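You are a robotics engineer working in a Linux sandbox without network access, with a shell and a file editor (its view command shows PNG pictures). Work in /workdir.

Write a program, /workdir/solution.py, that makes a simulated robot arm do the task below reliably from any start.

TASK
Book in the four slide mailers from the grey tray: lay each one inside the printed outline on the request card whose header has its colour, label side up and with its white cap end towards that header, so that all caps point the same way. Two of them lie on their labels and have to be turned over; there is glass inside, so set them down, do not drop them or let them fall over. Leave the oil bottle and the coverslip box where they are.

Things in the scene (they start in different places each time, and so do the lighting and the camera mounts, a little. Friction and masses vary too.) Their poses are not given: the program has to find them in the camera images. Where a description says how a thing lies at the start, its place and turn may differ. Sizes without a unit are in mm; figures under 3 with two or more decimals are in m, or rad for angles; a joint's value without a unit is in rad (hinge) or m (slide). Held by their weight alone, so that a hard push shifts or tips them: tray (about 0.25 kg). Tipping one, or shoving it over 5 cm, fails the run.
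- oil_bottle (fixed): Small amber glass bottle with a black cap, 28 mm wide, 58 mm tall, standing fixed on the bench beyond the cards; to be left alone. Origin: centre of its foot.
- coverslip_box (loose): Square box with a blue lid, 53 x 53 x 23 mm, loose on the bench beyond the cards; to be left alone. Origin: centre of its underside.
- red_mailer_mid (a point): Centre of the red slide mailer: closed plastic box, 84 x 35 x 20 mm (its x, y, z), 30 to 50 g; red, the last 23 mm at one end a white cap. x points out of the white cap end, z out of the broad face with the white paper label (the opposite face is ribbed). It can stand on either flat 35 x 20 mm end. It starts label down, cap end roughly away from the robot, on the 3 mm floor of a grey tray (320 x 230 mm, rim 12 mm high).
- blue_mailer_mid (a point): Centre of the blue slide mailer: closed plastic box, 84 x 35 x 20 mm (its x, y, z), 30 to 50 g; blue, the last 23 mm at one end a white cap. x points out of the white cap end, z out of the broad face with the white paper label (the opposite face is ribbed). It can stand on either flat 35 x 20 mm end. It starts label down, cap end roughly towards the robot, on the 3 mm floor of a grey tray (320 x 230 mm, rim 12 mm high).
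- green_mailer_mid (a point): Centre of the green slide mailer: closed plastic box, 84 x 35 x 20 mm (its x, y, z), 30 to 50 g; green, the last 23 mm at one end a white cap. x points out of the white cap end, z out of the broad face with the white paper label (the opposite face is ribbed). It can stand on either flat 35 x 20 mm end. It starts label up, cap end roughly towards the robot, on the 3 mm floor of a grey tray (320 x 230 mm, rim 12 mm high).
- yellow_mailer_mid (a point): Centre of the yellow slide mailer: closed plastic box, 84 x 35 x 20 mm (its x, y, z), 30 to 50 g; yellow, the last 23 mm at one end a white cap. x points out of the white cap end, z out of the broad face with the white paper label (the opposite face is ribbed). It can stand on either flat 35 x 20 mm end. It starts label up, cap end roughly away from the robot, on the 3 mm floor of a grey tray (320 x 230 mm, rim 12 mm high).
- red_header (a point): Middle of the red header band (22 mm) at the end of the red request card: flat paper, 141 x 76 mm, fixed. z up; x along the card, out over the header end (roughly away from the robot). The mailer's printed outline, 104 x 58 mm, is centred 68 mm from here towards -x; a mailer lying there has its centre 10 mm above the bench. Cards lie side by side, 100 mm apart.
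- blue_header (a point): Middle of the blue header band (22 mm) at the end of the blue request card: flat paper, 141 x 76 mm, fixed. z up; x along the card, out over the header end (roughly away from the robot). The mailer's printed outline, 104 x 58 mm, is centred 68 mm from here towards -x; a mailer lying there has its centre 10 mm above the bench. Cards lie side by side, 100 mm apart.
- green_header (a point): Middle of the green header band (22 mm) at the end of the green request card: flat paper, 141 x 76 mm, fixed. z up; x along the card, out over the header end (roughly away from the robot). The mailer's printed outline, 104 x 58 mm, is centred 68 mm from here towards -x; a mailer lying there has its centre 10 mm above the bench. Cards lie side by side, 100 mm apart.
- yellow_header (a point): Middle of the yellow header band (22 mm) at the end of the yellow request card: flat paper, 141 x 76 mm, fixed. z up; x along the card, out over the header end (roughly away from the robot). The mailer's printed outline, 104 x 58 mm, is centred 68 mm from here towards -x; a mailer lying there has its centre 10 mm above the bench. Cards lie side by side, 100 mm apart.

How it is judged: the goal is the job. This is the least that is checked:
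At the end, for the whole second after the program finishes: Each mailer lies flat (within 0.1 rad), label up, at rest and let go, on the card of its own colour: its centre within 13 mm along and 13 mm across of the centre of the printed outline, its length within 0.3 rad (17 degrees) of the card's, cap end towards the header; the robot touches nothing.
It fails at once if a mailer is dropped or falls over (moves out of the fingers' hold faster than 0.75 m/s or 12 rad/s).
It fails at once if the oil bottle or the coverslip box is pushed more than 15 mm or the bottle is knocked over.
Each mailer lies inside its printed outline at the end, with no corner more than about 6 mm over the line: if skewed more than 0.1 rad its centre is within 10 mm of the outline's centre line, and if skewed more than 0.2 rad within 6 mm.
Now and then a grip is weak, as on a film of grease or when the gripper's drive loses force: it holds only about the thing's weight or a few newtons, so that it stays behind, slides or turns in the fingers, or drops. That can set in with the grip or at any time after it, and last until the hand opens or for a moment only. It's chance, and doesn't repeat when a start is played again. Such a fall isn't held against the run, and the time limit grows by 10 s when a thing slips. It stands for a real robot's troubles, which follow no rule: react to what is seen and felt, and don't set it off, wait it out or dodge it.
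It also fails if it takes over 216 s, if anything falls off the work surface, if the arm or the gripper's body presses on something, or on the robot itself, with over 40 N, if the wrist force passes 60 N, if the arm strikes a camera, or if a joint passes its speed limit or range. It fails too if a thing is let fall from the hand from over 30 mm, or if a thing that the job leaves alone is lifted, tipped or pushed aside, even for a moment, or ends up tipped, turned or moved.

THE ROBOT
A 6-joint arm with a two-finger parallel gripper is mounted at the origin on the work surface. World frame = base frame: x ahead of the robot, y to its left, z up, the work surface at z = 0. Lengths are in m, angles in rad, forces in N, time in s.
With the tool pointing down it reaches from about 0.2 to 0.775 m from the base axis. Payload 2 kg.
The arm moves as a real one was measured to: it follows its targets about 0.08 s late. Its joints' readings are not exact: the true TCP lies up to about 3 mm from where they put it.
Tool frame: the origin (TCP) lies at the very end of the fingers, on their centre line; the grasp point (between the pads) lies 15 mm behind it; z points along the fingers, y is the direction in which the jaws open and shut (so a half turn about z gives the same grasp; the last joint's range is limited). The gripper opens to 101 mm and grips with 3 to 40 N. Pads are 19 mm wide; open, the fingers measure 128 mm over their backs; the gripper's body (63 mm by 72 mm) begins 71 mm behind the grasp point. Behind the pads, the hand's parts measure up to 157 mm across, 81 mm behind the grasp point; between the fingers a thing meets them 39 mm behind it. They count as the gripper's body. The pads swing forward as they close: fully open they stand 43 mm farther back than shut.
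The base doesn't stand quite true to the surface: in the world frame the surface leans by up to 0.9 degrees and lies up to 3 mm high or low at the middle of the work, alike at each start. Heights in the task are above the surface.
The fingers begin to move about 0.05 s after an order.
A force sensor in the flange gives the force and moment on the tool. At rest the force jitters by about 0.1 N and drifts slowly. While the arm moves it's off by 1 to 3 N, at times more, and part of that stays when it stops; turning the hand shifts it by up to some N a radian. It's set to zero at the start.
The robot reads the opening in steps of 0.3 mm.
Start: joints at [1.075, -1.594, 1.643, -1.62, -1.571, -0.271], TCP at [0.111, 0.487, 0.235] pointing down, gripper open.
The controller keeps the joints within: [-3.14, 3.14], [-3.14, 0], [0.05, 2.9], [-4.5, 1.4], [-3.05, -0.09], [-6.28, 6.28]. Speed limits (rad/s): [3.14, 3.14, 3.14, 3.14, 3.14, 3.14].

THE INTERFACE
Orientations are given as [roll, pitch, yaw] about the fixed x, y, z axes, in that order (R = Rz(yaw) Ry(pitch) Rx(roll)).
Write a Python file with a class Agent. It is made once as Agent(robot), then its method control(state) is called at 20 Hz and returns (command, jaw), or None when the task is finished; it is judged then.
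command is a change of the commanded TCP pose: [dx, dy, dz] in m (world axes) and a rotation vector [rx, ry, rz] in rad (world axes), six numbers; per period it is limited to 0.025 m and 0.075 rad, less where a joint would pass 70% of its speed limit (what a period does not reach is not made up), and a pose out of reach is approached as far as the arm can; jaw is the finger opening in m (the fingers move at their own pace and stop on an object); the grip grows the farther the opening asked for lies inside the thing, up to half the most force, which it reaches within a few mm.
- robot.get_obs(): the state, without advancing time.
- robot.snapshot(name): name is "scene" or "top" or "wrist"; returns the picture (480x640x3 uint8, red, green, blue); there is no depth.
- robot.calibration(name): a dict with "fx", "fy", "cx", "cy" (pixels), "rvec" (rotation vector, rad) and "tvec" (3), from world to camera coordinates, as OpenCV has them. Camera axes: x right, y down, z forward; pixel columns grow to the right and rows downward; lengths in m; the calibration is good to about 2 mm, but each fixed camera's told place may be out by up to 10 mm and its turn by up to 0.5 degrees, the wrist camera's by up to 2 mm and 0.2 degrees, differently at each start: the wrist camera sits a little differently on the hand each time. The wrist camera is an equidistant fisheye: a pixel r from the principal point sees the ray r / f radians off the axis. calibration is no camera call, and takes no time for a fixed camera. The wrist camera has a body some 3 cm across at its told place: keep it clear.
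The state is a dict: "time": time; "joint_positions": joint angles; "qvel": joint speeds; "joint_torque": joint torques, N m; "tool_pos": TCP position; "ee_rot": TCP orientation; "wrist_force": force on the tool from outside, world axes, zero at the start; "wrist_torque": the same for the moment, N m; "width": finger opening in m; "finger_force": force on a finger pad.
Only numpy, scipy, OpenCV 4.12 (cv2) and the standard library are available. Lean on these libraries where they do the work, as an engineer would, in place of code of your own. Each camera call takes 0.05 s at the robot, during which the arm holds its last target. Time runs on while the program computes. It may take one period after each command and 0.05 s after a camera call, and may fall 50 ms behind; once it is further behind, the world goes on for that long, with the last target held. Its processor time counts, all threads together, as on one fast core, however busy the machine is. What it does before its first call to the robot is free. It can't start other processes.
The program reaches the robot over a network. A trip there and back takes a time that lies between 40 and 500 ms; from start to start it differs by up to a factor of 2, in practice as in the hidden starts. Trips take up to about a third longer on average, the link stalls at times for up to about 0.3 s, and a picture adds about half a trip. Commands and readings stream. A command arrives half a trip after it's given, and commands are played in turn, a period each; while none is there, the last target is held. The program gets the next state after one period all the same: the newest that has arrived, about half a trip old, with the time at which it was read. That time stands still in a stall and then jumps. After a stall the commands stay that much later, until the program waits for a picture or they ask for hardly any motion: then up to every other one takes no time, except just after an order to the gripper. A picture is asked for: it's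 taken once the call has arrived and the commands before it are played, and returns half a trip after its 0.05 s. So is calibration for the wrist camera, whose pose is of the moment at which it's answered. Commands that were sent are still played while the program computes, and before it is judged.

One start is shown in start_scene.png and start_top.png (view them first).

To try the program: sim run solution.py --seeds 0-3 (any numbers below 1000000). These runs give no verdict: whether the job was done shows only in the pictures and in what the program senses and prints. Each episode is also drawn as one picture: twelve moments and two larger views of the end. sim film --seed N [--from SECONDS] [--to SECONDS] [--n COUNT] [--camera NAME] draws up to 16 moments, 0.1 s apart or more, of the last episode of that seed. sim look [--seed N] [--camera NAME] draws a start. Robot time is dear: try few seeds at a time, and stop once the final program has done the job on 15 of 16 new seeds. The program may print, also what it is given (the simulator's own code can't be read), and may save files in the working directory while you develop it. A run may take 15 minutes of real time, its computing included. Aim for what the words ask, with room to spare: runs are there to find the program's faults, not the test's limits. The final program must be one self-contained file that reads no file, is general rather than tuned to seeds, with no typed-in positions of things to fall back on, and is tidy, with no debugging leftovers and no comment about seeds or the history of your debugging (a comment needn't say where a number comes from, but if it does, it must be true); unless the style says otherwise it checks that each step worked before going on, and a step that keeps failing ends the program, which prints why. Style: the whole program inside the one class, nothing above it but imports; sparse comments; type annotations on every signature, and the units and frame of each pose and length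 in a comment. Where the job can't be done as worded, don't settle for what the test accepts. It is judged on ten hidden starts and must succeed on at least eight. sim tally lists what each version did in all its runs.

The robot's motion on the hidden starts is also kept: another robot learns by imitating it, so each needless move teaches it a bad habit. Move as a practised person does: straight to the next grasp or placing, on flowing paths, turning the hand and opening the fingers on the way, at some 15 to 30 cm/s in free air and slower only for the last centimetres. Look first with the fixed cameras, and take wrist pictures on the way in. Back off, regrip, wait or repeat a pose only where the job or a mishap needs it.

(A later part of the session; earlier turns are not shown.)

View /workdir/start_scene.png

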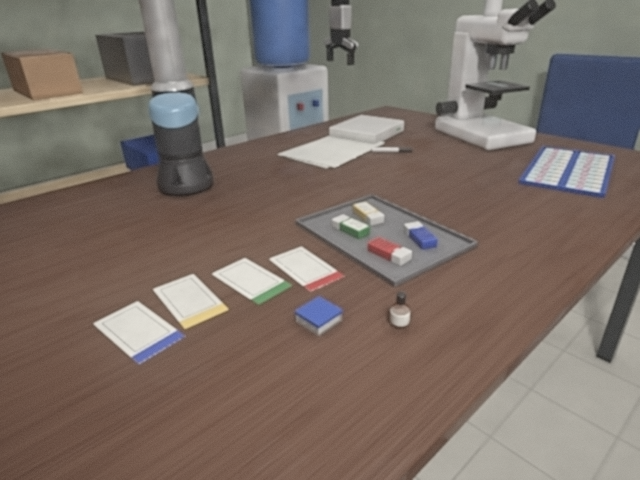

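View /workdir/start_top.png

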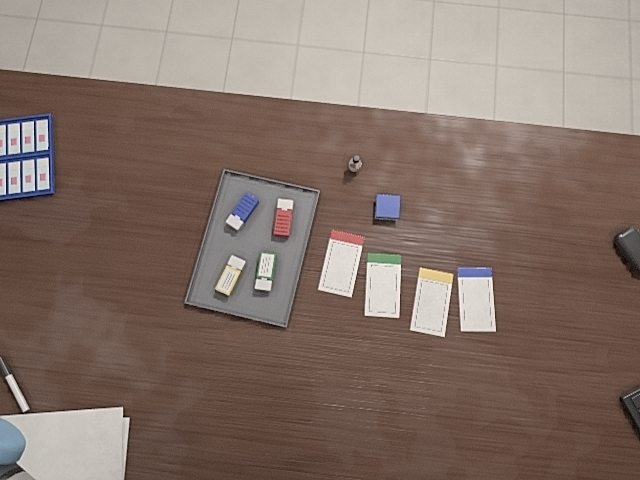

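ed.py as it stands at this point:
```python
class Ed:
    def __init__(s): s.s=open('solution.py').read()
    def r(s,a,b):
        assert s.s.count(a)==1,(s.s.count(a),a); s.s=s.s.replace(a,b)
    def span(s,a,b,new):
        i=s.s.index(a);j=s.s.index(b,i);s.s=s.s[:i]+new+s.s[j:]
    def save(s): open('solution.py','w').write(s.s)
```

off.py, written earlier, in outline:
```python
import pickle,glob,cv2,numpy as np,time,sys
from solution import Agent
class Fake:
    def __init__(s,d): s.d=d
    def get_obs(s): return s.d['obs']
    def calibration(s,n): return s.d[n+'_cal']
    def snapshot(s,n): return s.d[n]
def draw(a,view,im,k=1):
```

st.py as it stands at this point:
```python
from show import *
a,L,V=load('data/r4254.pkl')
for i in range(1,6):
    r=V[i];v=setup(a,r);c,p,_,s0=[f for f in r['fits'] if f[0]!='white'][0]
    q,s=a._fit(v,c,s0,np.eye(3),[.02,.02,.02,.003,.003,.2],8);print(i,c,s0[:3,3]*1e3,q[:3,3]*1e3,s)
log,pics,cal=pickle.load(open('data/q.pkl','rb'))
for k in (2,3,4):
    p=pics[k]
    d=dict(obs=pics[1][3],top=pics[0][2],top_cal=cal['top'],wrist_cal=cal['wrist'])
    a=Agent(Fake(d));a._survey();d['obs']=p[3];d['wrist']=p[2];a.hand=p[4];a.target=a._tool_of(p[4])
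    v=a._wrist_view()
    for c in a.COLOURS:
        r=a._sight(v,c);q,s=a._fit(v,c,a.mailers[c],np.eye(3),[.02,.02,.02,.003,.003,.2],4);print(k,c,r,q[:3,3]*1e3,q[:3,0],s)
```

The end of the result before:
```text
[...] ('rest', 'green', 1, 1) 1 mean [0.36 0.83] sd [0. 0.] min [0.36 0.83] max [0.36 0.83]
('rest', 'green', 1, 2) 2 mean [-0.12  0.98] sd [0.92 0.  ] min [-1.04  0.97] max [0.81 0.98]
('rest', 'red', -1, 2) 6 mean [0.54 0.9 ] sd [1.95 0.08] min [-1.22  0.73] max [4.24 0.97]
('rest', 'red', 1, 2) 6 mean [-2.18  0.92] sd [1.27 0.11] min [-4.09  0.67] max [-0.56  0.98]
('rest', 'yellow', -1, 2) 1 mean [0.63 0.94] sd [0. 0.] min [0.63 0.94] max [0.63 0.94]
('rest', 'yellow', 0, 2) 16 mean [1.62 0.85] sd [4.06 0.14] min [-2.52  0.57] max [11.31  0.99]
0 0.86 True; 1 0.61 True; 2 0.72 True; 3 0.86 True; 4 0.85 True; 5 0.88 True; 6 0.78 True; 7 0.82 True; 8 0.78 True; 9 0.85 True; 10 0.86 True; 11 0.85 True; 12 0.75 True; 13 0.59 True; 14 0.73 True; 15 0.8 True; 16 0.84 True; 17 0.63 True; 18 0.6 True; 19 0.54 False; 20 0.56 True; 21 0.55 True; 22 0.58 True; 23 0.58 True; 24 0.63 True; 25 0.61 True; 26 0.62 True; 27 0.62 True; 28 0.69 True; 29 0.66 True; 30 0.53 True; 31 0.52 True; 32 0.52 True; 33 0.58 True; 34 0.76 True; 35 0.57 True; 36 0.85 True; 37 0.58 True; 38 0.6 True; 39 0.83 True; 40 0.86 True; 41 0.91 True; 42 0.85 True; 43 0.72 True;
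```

```bash
cd /workdir; python3 - <<'E'
from ed import Ed
e=Ed()
e.r('''                    if kind == "cap" or not (crease or thin):
                        lines.append((*(np.array([a, b]) + self.ROUNDING * (out - corner)), out, kind))''','''                    if kind == "cap" or (a[0] == b[0] if crease else not thin):
                        role = "crease" if crease and kind == "body" else kind
                        lines.append((*(np.array([a, b]) + self.ROUNDING * (out - corner)), out, role))''')
e.r('''clear | (kinds != "cap")''','''clear | ~np.isin(kinds, ("cap", "crease"))''')
e.save()
E
python3 ev2.py | grep -v r4254 | grep -v "^data"; python3 ev.py | grep -E "held|''"
cat > st.py <<'E'
from off import *
ds=D+[dict(D[0],top=cv2.imread(f'looks/t{s}.png')[...,::-1].copy()) for s in range(10,46)]
class B(Agent):
    def _candidates(s,*a):
        r=super()._candidates(*a);S.append(r[0][0]);return r
S=[]
for i,d in enumerate(ds):
    a=B(Fake(d));a._survey()
    if [np.sign(a.mailers[c][0,0]) for c in a.mailers]!=[1,-1,-1,1]: print(i,[a.mailers[c][:2,0] for c in a.mailers])
print(np.reshape(S,(-1,4)).min(0))
import cProfile,pstats
cProfile.run('a._survey()','/tmp/p');pstats.Stats('/tmp/p').sort_stats('cumtime').print_stats(10)
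E
python3 st.py | cut -c1-150
```

```text
held data/r10299.pkl 2 green 0.8 True 18 [-3.  0. -7.] 0.0
held data/r10299.pkl 8 blue 0.25 True 0 [ 3.  0. -7.] -0.8
held data/r22530.pkl 8 blue 0.25 True 59 [-3.  0. -8.] 0.8
held data/r22530.pkl 8 blue -0.4 True 6 [-16.   0. -12.] 0.8
held data/r22530.pkl 8 blue 0.8 True 65 [ 1.  0. -8.] 0.8
held data/r22530.pkl 8 blue -1.3 True 6 [-16.   0. -12.] 0.8
held data/r22530.pkl 10 blue 0.25 True 7 [ 4.  0. -0.] 0.8
refine data/r22530.pkl 11 blue 0 False 0.8 [1. 1. 1. 1.]
refine data/r22530.pkl 11 blue 1 True 0.8 [ 1. -1. -1.  1.]
refine data/r22530.pkl 11 blue 2 True 0.8 [ 1. -1. -1.  1.]
refine data/r22530.pkl 11 blue 3 True 0.8 [ 1. -1. -1.  1.]
refine data/r22530.pkl 14 red 0 True 1.0 [0.99 0.95 0.94 1.  ]
refine data/r22530.pkl 14 red 1 True 1.0 [0.99 0.95 0.94 1.  ]
held data/r43109.pkl 2 green -1.3 True 11 [-2.  0. -5.] 0.0
held data/r43109.pkl 13 blue -0.4 True 13 [-4.  0. 10.] 0.8
held data/r43109.pkl 13 blue 0.8 True 14 [-4.  0. 10.] 0.8
held data/r43109.pkl 13 blue -1.3 True 9 [-2.  0.  7.] 0.8
held data/r43109.pkl 15 blue 0.25 False 14 [-4.  0. -1.] 0.6
held data/r45431.pkl 15 blue 0.8 True 9 [-2.  0.  6.] 0.8
held data/r45431.pkl 15 blue -1.3 True 7 [-2.  0.  4.] 0.8
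held data/r49386.pkl 5 yellow 0.25 False 14 [ 3.  0. -4.] 0.0
held data/r49386.pkl 13 blue -0.4 False 23 [-2.  0. -4.] 0.8
26 210 1 27
('held', -1, 0) 9 mean [-0.07  0.78  0.46  0.83] sd [0.93 2.06 0.48 0.07] min [-1.5  -1.79  0.01  0.71] max [1.51 4.81 1.67 0.94]
('held', -1, 1) 1 mean [0.49 1.48 1.17 0.91] sd [0. 0. 0. 0.] min [0.49 1.48 1.17 0.91] max [0.49 1.48 1.17 0.91]
('held', -1, 2) 8 mean [-0.99 -0.75  0.49  0.85] sd [1.09 1.11 0.17 0.09] min [-2.32 -2.37  0.22  0.68] max [1.13 0.81 0.8  0.97]
('held', 0, 2) 12 mean [-1.47  0.36  0.48  0.83] sd [2.97 1.63 0.27 0.11] min [-11.12  -2.31   0.1    0.59] max [0.55 2.93 1.02 0.97]
('held', 1, 0) 5 mean [3.36 2.49 0.9  0.91] sd [1.14 1.17 0.07 0.07] min [1.55 0.4  0.83 0.78] max [4.82 3.59 1.02 0.95]
('held', 1, 2) 7 mean [-0.03  0.88  0.63  0.8 ] sd [2.23 2.64 0.42 0.14] min [-1.72 -2.48  0.09  0.59] max [5.1  6.25 1.36 0.94]
('rest', '', -1, 0) 6 mean [2.05 0.8 ] sd [2.07 0.04] min [-0.72  0.77] max [5.25 0.87]
('rest', '', 1, 0) 8 mean [-1.35  0.89] sd [1.56 0.08] min [-4.04  0.73] max [0.67 0.98]
19 [array([0.985, 0.174]), array([-0.985, -0.174]), array([0.94 , 0.342]), array([0.94 , 0.342])]
[1.033 1.014 0.798 0.833]
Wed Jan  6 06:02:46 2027    /tmp/p

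         70040 function calls (69976 primitive calls) in 0.920 seconds

   Ordered by: cumulative time
   List reduced from 278 to 10 due to restriction <10>

   ncalls  tottime  percall  cumtime  percall filename:lineno(function)
        1    0.000    0.000    0.920    0.920 {built-in method builtins.exec}
        1    0.001    0.001    0.920    0.920 <string>:1(<module>)
        1    0.001    0.001    0.919    0.919 /workdir/solution.py:645(_survey)
        6    0.030    0.005    0.486    0.081 /workdir/solution.py:685(_match_flat)
      100    0.438    0.004    0.438    0.004 {filter2D}
        4    0.000    0.000    0.280    0.070 /workdir/st.py:4(_candidates)
        4    0.001    0.000    0.280    0.070 /workdir/solution.py:705(_candidates)
        4    0.025    0.006    0.276    0.069 /workdir/solution.py:862(_match_mailer)
      436    0.219    0.001    0.219    0.001 {matchTemplate}
        4    0.001    0.000    0.121    0.030 /workdir/solution.py:974(_fit)
```

```bash
cd /workdir; python3 - <<'E'
from ed import Ed
e=Ed()
e.r("(a[0] == b[0] if crease else not thin)","(a[0] == b[0] and slant[2] < 0 if crease else not thin)")
e.r('''        agrees, counts = clear & (np.abs(misfit(change)) < 1.5), clear | ~np.isin(kinds, ("cap", "crease"))
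''','''        counts = (clear | (kinds != "cap")) & (kinds != "crease")  # edges made by shading alone may not show
        agrees = counts & clear & (np.abs(misfit(change)) < 1.5)
''')
e.r('''    LABEL_DOWN = ("red", "blue")  # at the start
''','''    LABEL_DOWN, CAP_TO_ROBOT = ("red", "blue"), ("blue", "green")  # at the start
''')
e.r('''            face = (0, 180 * (colour in self.LABEL_DOWN))
            scores, poses = self._candidates(view, colour, grid, tint * ~outside, [face], 1)
            if not len(scores) or scores[0] < 0.6:''','''            face = (0, 180 * (colour in self.LABEL_DOWN))
            yaws = 180 * (colour in self.CAP_TO_ROBOT) + np.arange(-80, 81, 8)
            scores, poses = self._candidates(view, colour, grid, tint * ~outside, [face], yaws, 1)
            if not len(scores) or scores[0] < 0.5:''')
e.r('''                    blobs: int) -> tuple[np.ndarray, np.ndarray]:
        """Scores and poses, best first, of a mailer on each of `faces` (pitch, roll, degrees) at the strongest blobs."""''','''                    yaws: np.ndarray, blobs: int) -> tuple[np.ndarray, np.ndarray]:
        """Scores and poses, best first, of a mailer on each of `faces` at the strongest blobs of the bench map.

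        `faces` are pairs of pitch and roll; they and `yaws` are in degrees, world frame.
        """''')
e.r("for yaw in range(0, 360, 10)]","for yaw in yaws]")
e.r("grid, tint, faces, 2)","grid, tint, faces, np.arange(0, 360, 12), 2)")
e.save()
E
python3 ev2.py | grep -v r4254 | grep -v "^data"; python3 st.py | head -3; sh dev.sh 6-8 | cut -c1-190; sh dev.sh 19 | cut -c1-190
```

```text
held data/r10299.pkl 8 blue 0.25 True 0 [ 3.  0. -7.] -0.8
held data/r22530.pkl 8 blue 0.25 True 59 [-3.  0. -8.] 0.8
held data/r22530.pkl 8 blue -0.4 True 6 [-16.   0. -12.] 0.8
held data/r22530.pkl 8 blue 0.8 True 65 [ 1.  0. -8.] 0.8
held data/r22530.pkl 8 blue -1.3 True 6 [-16.   0. -12.] 0.8
held data/r22530.pkl 13 red 0.25 True 16 [9. 0. 1.] -0.8
held data/r22530.pkl 13 red -1.3 True 16 [8. 0. 3.] -0.8
refine data/r22530.pkl 14 red 0 True 1.0 [0.99 0.95 0.94 1.  ]
refine data/r22530.pkl 14 red 1 True 1.0 [0.99 0.95 0.94 1.  ]
held data/r43109.pkl 2 green -1.3 True 14 [-3.  0. -4.] 0.0
held data/r43109.pkl 8 red 0.25 True 26 [16.  0.  3.] -0.8
held data/r43109.pkl 8 red -0.4 True 26 [16.  0.  4.] -0.8
held data/r43109.pkl 8 red -1.3 True 26 [16.  0.  4.] -0.8
held data/r43109.pkl 13 blue -0.4 True 13 [-4.  0. 10.] 0.8
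held data/r43109.pkl 13 blue 0.8 True 14 [-4.  0. 10.] 0.8
held data/r43109.pkl 13 blue -1.3 True 9 [-2.  0.  7.] 0.8
held data/r43109.pkl 15 blue 0.25 False 14 [-4.  0. -1.] 0.6
held data/r45431.pkl 7 green 0.25 False 14 [-1.  0.  1.] 0.0
held data/r45431.pkl 15 blue 0.8 True 9 [-2.  0.  6.] 0.8
held data/r45431.pkl 15 blue -1.3 True 7 [-2.  0.  4.] 0.8
held data/r49386.pkl 13 blue -0.4 False 23 [-2.  0. -4.] 0.8
24 210 2 27
[1.043 1.017 0.833 0.823]
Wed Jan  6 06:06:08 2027    /tmp/p

seed 6: ran (50.73 s, 0.48 s of it while the program computed)
  peaks (forces smoothed over 0.04 s; joint_speed as a share of its limit): {'wrist_N': 15.39, 'joint_speed': 0.58}
  printed:
    /workdir/data/r38710.pkl
    3.3   sight green True [ 7.6  2.3 -1. ] [ 0.  -0.1 -4.2] [0.97] oncard 
    3.3 grasp green [482. 203.   4.  20.  -0.] -> [ 493. -146.   10.] [186.   0.] 0.00s
    7.8   held False [-0.5  1.7  1.7] pitch -0.4 [0.96] w 34.4 F 19.3
    9.5   sight green True [ 0.1  0.  -0.9] [-0.  -0.1  0.4] [0.98] oncard [ 0.1 -0.  10.2]
    9.5   down dz -0.7 peak 14.4 t 1.4 ff 7.1 bench [-0.   1.  -3.7]
    12.0   sight yellow True [ 5.1 -2.9 -1.2] [ 0.  -0.3  0.3] [0.99] oncard 
    12.0 grasp yellow [590. 274.   4. 188.   0.] -> [ 521. -347.   11.] [177.   0.] 0.00s
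    16.8   held False [0.1 0.2 0.8] pitch -0.9 [0.95] w 34.4 F 20.0
    18.7   sight yellow True [-0.1 -0.2 -1.4] [-0.  -0.3  0.4] [0.97] oncard [-0.1 -0.2  8.5]
    18.7   down dz -1.2 peak 13.7 t 1.6 ff 7.7 bench [-0.1  0.6 -3.2]
    21.6   sight blue True [-3.3 -0.  -2.4] [ 0.  -0.5 -2.5] [0.98] oncard 
    21.6 grasp blue [493. 127.   8. 194.  25.] -> [488. 126.  44.] [149. -65.] 0.02s
    25.1   held False [-0.8 -0.3  3.2] pitch -0.4 [0.92] w 34.1 F 19.7
    26.1   down dz 2.3 peak 14.2 t 1.0 ff 7.1 bench [-0.1  0.5 -3.1]
    28.4   sight blue True [-2.2  0.9 -3.4] [ 0.1  0.1 -0. ] [0.94] oncard 
    28.4 grasp blue [485. 127.  32. 149.  44.] -> [501. -50.  10.] [179. -46.] 0.00s
    31.3   held False [ 1.2  0.2 -1.2] pitch -0.2 [0.97] w 34.1 F 20.7
    32.9   sight blue True [-0.   0.1  0.6] [ 0. -0.  0.] [0.95] oncard [-0.   0.  10.1]
    32.9   down dz -0.1 peak 12.4 t 1.3 ff 6.7 bench [-0.1  0.6 -3.1]
    34.7   sight red True [ 4.4 -1.9  1.1] [-0.1  0.2  1.1] [0.98] oncard 
    34.7 grasp red [595. 180.  12. 213. -32.] -> [ 404. -100.   42.] [90. 58.] 0.02s
    39.1   held False [0.2 0.  2.3] pitch 1.1 [0.85] w 34.1 F 19.2
    40.9   down dz -3.0 peak 14.2 t 1.8 ff 6.6 bench [-0.2  5.6 -2.5]
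    43.3   sight red True [ 0.3 -1.1  0.6] [ 0.1 -0.3  0.5] [0.74] oncard 
    43.3 grasp red [405. -98.  37.  91. -65.] -> [ 534. -251.   11.] [ 0. 25.] 0.00s
    46.4   held False [-0.9  0.   1. ] pitch -1.1 [0.78] w 34.1 F 21.5
    48.4   sight red True [-0.6  0.  -1.4] [0.1 0.4 0.1] [0.74] oncard [-0.6  0.   9.3]
    48.4   down dz -1.4 peak 11.5 t 1.4 ff 7.3 bench [-0.3  4.8 -2. ]
    All four mailers are booked in
seed 7: ran (94.37 s, 8.54 s of it while the program computed)
  peaks (forces smoothed over 0.04 s; joint_speed as a share of its limit): {'wrist_N': 14.79, 'joint_speed': 0.53}
  printed:
    /workdir/data/r59925.pkl
    3.4   sight green True [ 3.8  0.2 -1.3] [-0.1 -0.1  2.5] [0.98] oncard 
    3.4 grasp green [461. 155.   4.  -6.  -0.] -> [ 552. -354.   10.] [-184.    0.] 0.00s
    8.0   held False [-1.1  0.7  1.9] pitch -0.2 [0.97] w 34.4 F 18.8
    9.4   sight green True [ 1.1 -0.3 -0.1] [-0.  -0.2  0.4] [0.92] oncard [ 1.1 -0.3 10.4]
    9.4   down dz 1.8 peak 14.4 t 1.1 ff 7.3 bench [-0.7  0.3 -2.6]
    12.2   sight yellow True [ 1.3  0.4 -0.9] [-0.   0.  -4.4] [0.99] oncard 
    12.2 grasp yellow [ 570.  103.    4. -208.   -0.] -> [ 525. -146.   10.] [-187.    0.] 0.01s
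    15.4   held False [-0.1  0.   0.9] pitch -0.5 [0.84] w 34.4 F 19.6
    16.7   sight yellow True [-0.1  0.1 -0.8] [-0.  -0.   0.4] [0.91] oncard [-0.1  0.1 10.2]
    16.7   down dz 2.0 peak 13.7 t 1.1 ff 6.7 bench [-0.6  0.2 -2.6]
    18.9   sight red True [ 1.   0.4 -3.6] [-0.2 -0.6  0.2] [0.96] oncard 
    18.9 grasp red [ 603.  165.   10. -212.   47.] -> [542. -57.  41.] [-90. -44.] 0.02s
    23.2   held True [ 1.8 -0.3  1.4] pitch 3.4 [0.0, 0.0, 0.0, 0.0, 0.67, 0.0, 0.0, 0.0, 0.0, 0.03, 0.0, 0.5] w 34.4 F 21.3
    The red mailer has shifted in the fingers
    24.4   held True [ 0.2  0.1 -4.3] pitch -0.2 [0.38, 0.38, 0.86, 0.86, 0.38, 0.0, 0.0, 0.5, 0.5, 0.93, 0.42, 0.05] w 34.4 F 21.3
    The red mailer has shifted in the fingers
    25.7   held True [ 1.9 -0.4  0.8] pitch 2.9 [0.0, 0.0, 0.0, 0.0, 0.0, 0.0, 0.25, 0.61, 0.0, 0.0, 0.0, 0.0] w 34.4 F 21.3
    The red mailer has shifted in the fingers
    27.2   down dz 1.0 peak 12.2 t 1.2 ff 7.6 bench [-0.5 -1.5 -3.9]
    29.1   search red False True [542.4 -56.6  41.6] up [-1.0, -0.0, 0.0]
    29.1   sight red False [0. 0. 0.] [0. 0. 0.] [0.09, 0.1, 0.0, 0.1, 0.33, 0.29, 0.17, 0.24, 0.2, 0.06, 0.16, 0.13, 0.33, 0.31, 0.12, 0.13, 0.25] oncard 
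    The red mailer is not where it was expected; looking for it
    31.5   search red True True [542.7 -87.6   8.1] up [-0.0, -0.0, -1.0]
    31.5   sight yellow True [ 2.7 -2.9  1. ] [-0.2  0.1  0.7] [0.95, 0.47, 0.67, 0.54, 0.15, 0.15, 0.18, 0.18, 0.15, 0.15, 0.18, 0.18, 0.86, 0.69, 0.6, 0.63] oncard [ 2.9 -2.4 11.2]
    33.4   sight red True [-0.3 10.9 -3.1] [-18.3   3.5   1. ] [0.3, 0.19, 0.57, 0.21, 0.59] oncard 
    34.5 grasp red [542. -73.   0. -90.   7.] -> [541. -58.  41.] [-90. -65.] 0.02s
    37.7   held True [ 0.9 -0.2  6.9] pitch 2.2 [0.51, 0.51, 0.9, 0.88, 0.91, 0.88, 0.88, 0.85, 0.91, 0.85, 0.91, 0.85] w 34.4 F 19.2
    The red mailer has shifted in the fingers
    39.7   held False [-0.  -0.2  0.3] pitch -1.2 [0.97] w 34.4 F 19.2
    41.6   sight red True [ 0.3 -1.7 -1.7] [ 0.7 -0.   0.1] [0.74] oncard 
    41.6   down dz -2.0 peak 2.1 t 1.6 ff 7.6 bench [-0.9 -1.8 -4.2]
    43.3   sight red True [ 0.1  3.5 -1.3] [-0.1 -0.  -0.1] [0.97] oncard 
    43.3 grasp red [541. -47.   7. -90.  47.] -> [541. -56.  41.] [-90. -44.] 0.02s
    The red mailer slipped out of the fingers; looking for it
    46.8   search red True True [539.8 -59.7   8.9] up [0.0, -0.0, -1.0]
    46.8   sight yellow True [ 2.3 -2.5  0.4] [-0.2  0.1  0.5] [0.95, 0.87, 0.8, 0.32, 0.67] oncard [ 2.5 -2.1 10.6]
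    48.7   sight red True [ 0.5  2.7 -3. ] [ 0.5 -0.  -0.2] [0.98] oncard 
    48.7 grasp red [540. -48.   7. -90.  46.] -> [540. -57.  41.] [-90. -44.] 0.02s
    52.2   held True [ 0.4 -0.2 -0.5] pitch 1.0 [0.0, 0.0, 0.78, 0.0, 0.46, 0.2, 0.56, 0.0, 0.0, 0.02, 0.0, 0.0] w 34.4 F 19.0
    The red mailer has shifted in the fingers
    53.6   held False [ 0.2 -0.  -0.7] pitch -0.0 [0.91] w 34.4 F 19.0
    55.4   down dz -3.2 peak 14.3 t 1.8 ff 7.6 bench [-1.3 -2.2 -4.7]
    57.2   search red False True [540.3 -57.   40.9] up [-1.0, 0.0, 0.0]
    57.2   sight red False [0. 0. 0.] [0. 0. 0.] [0.08, 0.0, 0.0, 0.0, 0.42, 0.24, 0.29, 0.17, 0.41, 0.43, 0.2, 0.17, 0.41, 0.41, 0.17, 0.21, 0.49] oncard 
    The red mailer is not where it was expected; looking for it
    59.8   search red True True [540.8 -74.    7.3] up [-0.0, -0.0, -1.0]
    59.8   sight yellow True [ 2.5 -2.9  0.7] [-0.2  0.1  0.7] [0.85, 0.42, 0.68, 0.55, 0.29, 0.29, 0.46, 0.46, 0.29, 0.29, 0.46, 0.46, 0.87, 0.82, 0.68, 0.71] oncard [ 2.7 -2.5 10.9]
    62.0   search red True True [540.8 -62.1   6.4] up [0.0, -0.0, -1.0]
    62.0   sight red True [-0.  11.9 -0.9] [ 0.3  0.1 -0.2] [0.43, 0.4, 0.48, 0.5, 0.7, 0.25, 0.27, 0.21, 0.22, 0.49, 0.54, 0.24, 0.47, 0.55, 0.39, 0.48, 0.5, 0.68] oncard 
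    62.0 grasp red [541. -53.   7. -90.  46.] -> [540. -58.  41.] [-90. -44.] 0.03s
    66.7   held True [ 7.1 -0.3 -7.2] pitch 1.0 [0.4, 0.4, 0.73, 0.0, 0.81, 0.0, 0.4, 0.43, 0.0, 0.79, 0.79, 0.85] w 34.4 F 18.9
    The red mailer has shifted in the fingers
    67.8   held True [-1.9 -0.2 -4. ] pitch -4.7 [0.56, 0.56, 0.8, 0.8, 0.6, 0.8, 0.67, 0.0, 0.48, 0.71, 0.0, 0.63] w 34.4 F 18.9
    The red mailer has shifted in the fingers
    69.0   held True [ 0.7 -0.3 -1.7] pitch 0.0 [0.4, 0.4, 0.86, 0.47, 0.25, 0.0, 0.4, 0.5, 0.79, 0.79, 0.49, 0.36] w 34.4 F 18.9
    The red mailer has shifted in the fingers
    70.8   down dz -1.4 peak 13.5 t 1.4 ff 7.5 bench [-1.3 -2.2 -4.7]
    72.8   sight red True [ 0.2 15.  -2.6] [ 0.  -0.3 -0.2] [0.56, 0.7, 0.84, 0.59] oncard 
    72.8 grasp red [541. -41.  32. -90.  58.] -> [541. -59.   9.] [  0. -32.] 0.00s
    76.3   held False [ 0.2  0.2 -0.1] pitch -1.1 [0.8] w 34.1 F 21.0
    77.8   sight red True [ 0.6  0.  -0. ] [0.  0.1 0.7] [0.97] oncard [0.6 0.1 8.2]
    77.8   down dz 0.5 peak 6.4 t 1.1 ff 6.8 bench [-1.3 -2.2 -4.7]
    79.9   sight blue True [ 2.6  0.7 -1.7] [-0.1 -0.2 -1.3] [0.89, 0.61, 0.62, 0.24] oncard 
    79.9 grasp blue [510. 229.  12. -33. -46.] -> [502. 234.  43.] [-30.  44.] 0.03s
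    83.5   held False [-0.4 -0.1  2.8] pitch 4.6 [0.95] w 34.1 F 20.8
    84.9   down dz -1.1 peak 13.4 t 1.4 ff 6.9 bench [-1.3 -2.1 -4.8]
    87.0   sight blue True [ 1.9 -1.2  1.2] [ 0.   0.  -0.1] [0.96] oncard 
    87.0 grasp blue [506. 232.  37. -30. -58.] -> [ 527. -254.   10.] [-0. 32.] 0.00s
    90.0   held False [-0.3 -0.1 -0.5] pitch -0.7 [0.8] w 34.1 F 21.3
    91.9   sight blue True [ 1.1 -0.1 -1.7] [-0.   0.4  0. ] [0.86] oncard [ 1.1 -0.1  8.3]
    91.9   down dz -2.8 peak 12.1 t 1.6 ff 7.3 bench [-1.3 -1.8 -4. ]
    All four mailers are booked in
seed 8: ran (50.43 s, 0.69 s of it while the program computed)
  peaks (forces smoothed over 0.04 s; joint_speed as a share of its limit): {'wrist_N': 14.71, 'joint_speed': 0.58}
  printed:
    /workdir/data/r30559.pkl
    3.9   sight green True [-5.   4.  -0.9] [-0.1 -0.4  2.2] [0.99] oncard 
    3.9 grasp green [538. 110.   4. 166.   0.] -> [ 518. -149.   10.] [-3.  0.] 0.00s
    8.5   held False [0.3 0.6 1.9] pitch -0.3 [0.86] w 34.4 F 19.4
    10.1   sight green True [ 1.1 -0.3 -1.3] [ 0.1 -0.1 -0.2] [0.81] oncard [ 1.1 -0.2  9.6]
    10.1   down dz 0.2 peak 6.0 t 1.2 ff 7.4 bench [-0.5 -0.4 -1.1]
    12.4   sight yellow True [-1.2 -0.8 -0.9] [-0.   0.1  2.1] [0.96, 0.95, 0.63, 0.38] oncard 
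    12.4 grasp yellow [684.  98.   4.  10.   0.] -> [ 541. -255.   10.] [ 3. -0.] 0.00s
    16.2   held False [-0.6  0.1  1.4] pitch -1.3 [0.82] w 34.4 F 20.2
    18.1   sight yellow True [ 0.6 -0.3 -0.8] [-0.1  0.5 -0.2] [0.85] oncard [ 0.6 -0.4  9.3]
    18.1   down dz -1.0 peak 13.5 t 1.4 ff 7.4 bench [-0.6 -0.9 -0.7]
    20.8   sight red True [ 0.3 -0.5 -3.9] [-0.1  0.2 -3.1] [0.94] oncard 
    20.8 grasp red [499. 188.  10.  13.  46.] -> [ 359. -101.   41.] [ 85. -44.] 0.02s
    24.9   held False [ 0.5  0.1 -0.1] pitch 0.8 [0.8] w 34.4 F 18.4
    26.6   down dz -2.6 peak 13.7 t 1.8 ff 7.6 bench [-1.6  4.7 -3.7]
    28.6   sight red True [-0.2 -1.  -2.2] [-0.  -0.3  0.3] [0.93] oncard 
    28.6 grasp red [ 359. -102.   29.   85.   44.] -> [ 489. -352.   10.] [175. -46.] 0.00s
    32.2   held False [ 0.2 -0.1  1. ] pitch 0.6 [0.93] w 34.1 F 19.7
    33.5   sight red True [-0.6 -0.1  0.8] [-0.  -0.  -0.5] [0.97] oncard [-0.6 -0.2 10.5]
    33.5   down dz 1.6 peak 12.8 t 1.1 ff 6.6 bench [-1.5  4.5 -4.5]
    36.6   sight blue True [-0.9  0.4 -2.9] [-0.3 -0.7 -0.6] [0.86, 0.63, 0.3, 0.33] oncard 
    36.6 grasp blue [677. 198.  11. 163.  47.] -> [668. 201.  43.] [119. -44.] 0.02s
    40.5   held False [-1.7 -0.5  3.8] pitch 0.2 [0.83] w 34.1 F 21.6
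    41.5   down dz 1.8 peak 14.2 t 1.1 ff 7.2 bench [-1.5  4.6 -4.4]
    43.6   sight blue True [ 1.1 -0.4 -0.1] [ 0.1 -0.1 -0.1] [0.95] oncard 
    43.6 grasp blue [669. 201.  34. 119.  44.] -> [516. -51.   9.] [179. -46.] 0.00s
    46.4   held False [ 1.1  0.4 -0.2] pitch 0.4 [0.97] w 34.1 F 20.3
    48.1   sight blue True [-0.6 -0.1  1.3] [-0.   0.1 -0.5] [0.9] oncard [-0.6 -0.1 10.4]
    48.1   down dz 0.8 peak 10.5 t 1.3 ff 6.5 bench [-1.5  4.4 -4.4]
    All four mailers are booked in
seed 6 drawn, picture: /workdir/pics/film_23_6.png
seed 7 drawn, picture: /workdir/pics/film_23_7.png
seed 8 drawn, picture: /workdir/pics/film_23_8.png
3 run
seed 19: ran (77.0 s, 4.92 s of it while the program computed)
  peaks (forces smoothed over 0.04 s; joint_speed as a share of its limit): {'wrist_N': 14.56, 'joint_speed': 0.57}
  printed:
    /workdir/data/r124.pkl
    4.0   sight green True [-7.3 -8.5 -0.8] [-0.4 -0.1  4.9] [0.91] oncard 
    4.0 grasp green [525. 224.   4. 145.   0.] -> [ 535. -252.   10.] [ 5. -0.] 0.00s
    8.4   held False [-0.6  0.3  2.8] pitch -1.8 [0.84] w 34.4 F 19.5
    10.1   sight green True [ 0.4 -0.3 -0.9] [ 0.   0.2 -0.1] [0.89] oncard [ 0.4 -0.3  9.3]
    10.1   down dz 1.4 peak 14.7 t 1.1 ff 7.3 bench [-0.9 -0.5 -0.6]
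    12.3   sight yellow True [-1.7  0.4 -1.7] [0.1 0.1 1.5] [0.99, 0.98, 0.54, 0.3] oncard 
    12.3 grasp yellow [577.  35.   3. -39.   0.] -> [ 532. -349.    9.] [ 4. -0.] 0.00s
    16.5   held False [-0.2 -0.   1.6] pitch -0.7 [0.94] w 34.4 F 19.7
    18.2   sight yellow True [ 0.6 -0.4 -0.5] [0.  0.3 0.1] [0.82] oncard [ 0.6 -0.4  9.5]
    18.2   down dz 0.2 peak 3.3 t 1.2 ff 7.5 bench [-1. -1. -1.]
    20.9   sight blue True [-2.1  3.  -4.8] [ 0.2  0.1 -2.6] [0.96] oncard 
    20.9 grasp blue [473. 129.   9. -51.  46.] -> [479. 121.  43.] [-58. -44.] 0.02s
    24.8   held False [-1.  -0.   2.4] pitch 0.0 [0.86] w 34.4 F 18.6
    26.4   down dz -0.1 peak 14.7 t 1.6 ff 7.5 bench [-1.7  1.7 -3. ]
    28.6   sight blue True [-0.1  1.2 -2. ] [0.1 0.1 0.1] [0.95] oncard 
    28.6 grasp blue [479. 123.  33. -58.  51.] -> [ 529. -147.    9.] [  2. -39.] 0.00s
    31.5   held False [ 0.7  0.2 -0.5] pitch -0.8 [0.89] w 34.1 F 19.4
    33.1   sight blue True [ 1.1 -0.1  0.5] [-0. -0. -0.] [0.89] oncard [ 1.1 -0.1 10.7]
    33.1   down dz 0.6 peak 6.7 t 1.2 ff 6.3 bench [-1.7  1.7 -3.1]
    35.3   sight red True [ 4.6 -2.7 -1.2] [-0.1 -0.1  3. ] [0.96] oncard 
    35.3 grasp red [647. 129.  13. -29. -46.] -> [639. 133.  43.] [-90.  44.] 0.02s
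    39.4   held False [ 0.3 -0.3  0. ] pitch 1.3 [0.88] w 34.1 F 21.1
    41.2   down dz -2.4 peak 13.7 t 1.9 ff 7.0 bench [-1.7  0.2 -3.5]
    43.5   sight red True [ 1.2 -3.1  2.3] [-0.2 -0.4 -0. ] [0.96] oncard 
    43.5 grasp red [640. 129.  50. -90. -58.] -> [559. -58.   8.] [-180.   32.] 0.01s
    47.1   held False [-0.4  0.  -0.5] pitch -0.2 [0.94] w 34.4 F 21.3
    48.7   sight red True [ 2.5 -2.5  3.9] [ 9.5 -5.8  1. ] [0.28, 0.28, 0.47, 0.38, 0.48, 0.78] oncard 
    48.7   down dz 0.9 peak 6.1 t 1.2 ff 7.5 bench [-1.7  0.4 -3.5]
    50.4   sight red True [-3.1  0.   1.3] [-4.6 -0.7 -0.6] [0.49, 0.57, 0.59, 0.62, 0.88] oncard 
    50.4 grasp red [ 548.  -60.    5. -179.    7.] -> [559. -58.   9.] [-180.    0.] 0.00s
    53.2   held True [-2.9 -0.8  1.8] pitch -3.3 [0.61, 0.61, 0.55, 0.57, 0.55, 0.55, 0.49, 0.53, 0.53, 0.58, 0.49, 0.46] w 35.5 F 18.3
    The red mailer has shifted in the fingers
    54.6   held True [ 3.5 -0.7  5.1] pitch 16.0 [0.6, 0.6, 0.6, 0.6, 0.6, 0.6, 0.62, 0.6, 0.55, 0.63, 0.6, 0.57] w 35.5 F 18.3
    The red mailer has shifted in the fingers
    55.9   held False [ 0.6 -0.9 -1. ] pitch 0.7 [0.6, 0.6, 0.55, 0.55, 0.6, 0.45, 0.58, 0.45, 0.62, 0.6, 0.5, 0.42] w 35.5 F 18.3
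    57.6   search red True True [531.3 -58.3   7.4] up [-0.16, -0.08, 0.98]
    57.6   sight red True [-22.7  -2.5  -1.5] [  14.4    6.9 -178.3] [0.39, 0.52, 0.32, 0.27, 0.54, 0.61, 0.45, 0.53, 0.46, 0.35, 0.5, 0.35, 0.44, 0.53, 0.55, 0.44, 0.35, 0.46, 0.64] oncard 
    57.6   down dz 7.0 peak 3.3 t 1.0 ff 17.8 bench [-1.3  1.  -3.3]
    60.0   sight red True [24.7  1.3  4.6] [-26.9 -14.6 177.2] [0.5, 0.73, 0.52, 0.51, 0.86] oncard 
    60.0 grasp red [ 545.  -56.    3. -179.    8.] -> [554. -56.   9.] [-180.    0.] 0.00s
    62.8   held False [ 0.7 -0.8 -0.7] pitch -0.4 [0.61, 0.61, 0.63, 0.63, 0.63, 0.61, 0.51, 0.65, 0.61, 0.65, 0.65, 0.47] w 35.8 F 18.0
    64.5   sight red True [-24.8  -3.2   2.3] [   0.5    0.1 -179.6] [0.33, 0.3, 0.38, 0.63, 0.76, 0.54] oncard 
    64.5   down dz 6.7 peak 5.1 t 1.1 ff 18.6 bench [-1.   1.3 -3.2]
    65.7   sight red True [ 0.8  0.8 -1.7] [-0.1  0.4  0.1] [0.66, 0.72, 0.52, 0.57, 0.63] oncard 
    65.7 grasp red [ 540.  -58.    2. -179.   -0.] -> [552. -56.   9.] [ 0. -0.] 0.00s
    70.7   held True [ 1.9 -0.4 -0.5] pitch -7.8 [0.71, 0.71, 0.71, 0.71, 0.71, 0.56, 0.57, 0.6, 0.71, 0.71, 0.47, 0.71] w 35.2 F 19.0
    The red mailer has shifted in the fingers
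    72.2   held False [ 0.6 -0.4 -0.8] pitch 0.6 [0.62, 0.62, 0.64, 0.64, 0.52, 0.55, 0.52, 0.64, 0.53, 0.64, 0.64, 0.52] w 35.2 F 19.0
    74.5   sight red True [ 0.8 -0.4 -0.6] [-0.   0.1  0.3] [0.69] oncard [ 0.8 -4.4  8.7]
    74.5   down dz -0.0 peak 10.6 t 1.5 ff 18.9 bench [-1.   1.4 -3.1]
    All four mailers are booked in
seed 19 drawn, picture: /workdir/pics/film_24_19.png
1 run
```

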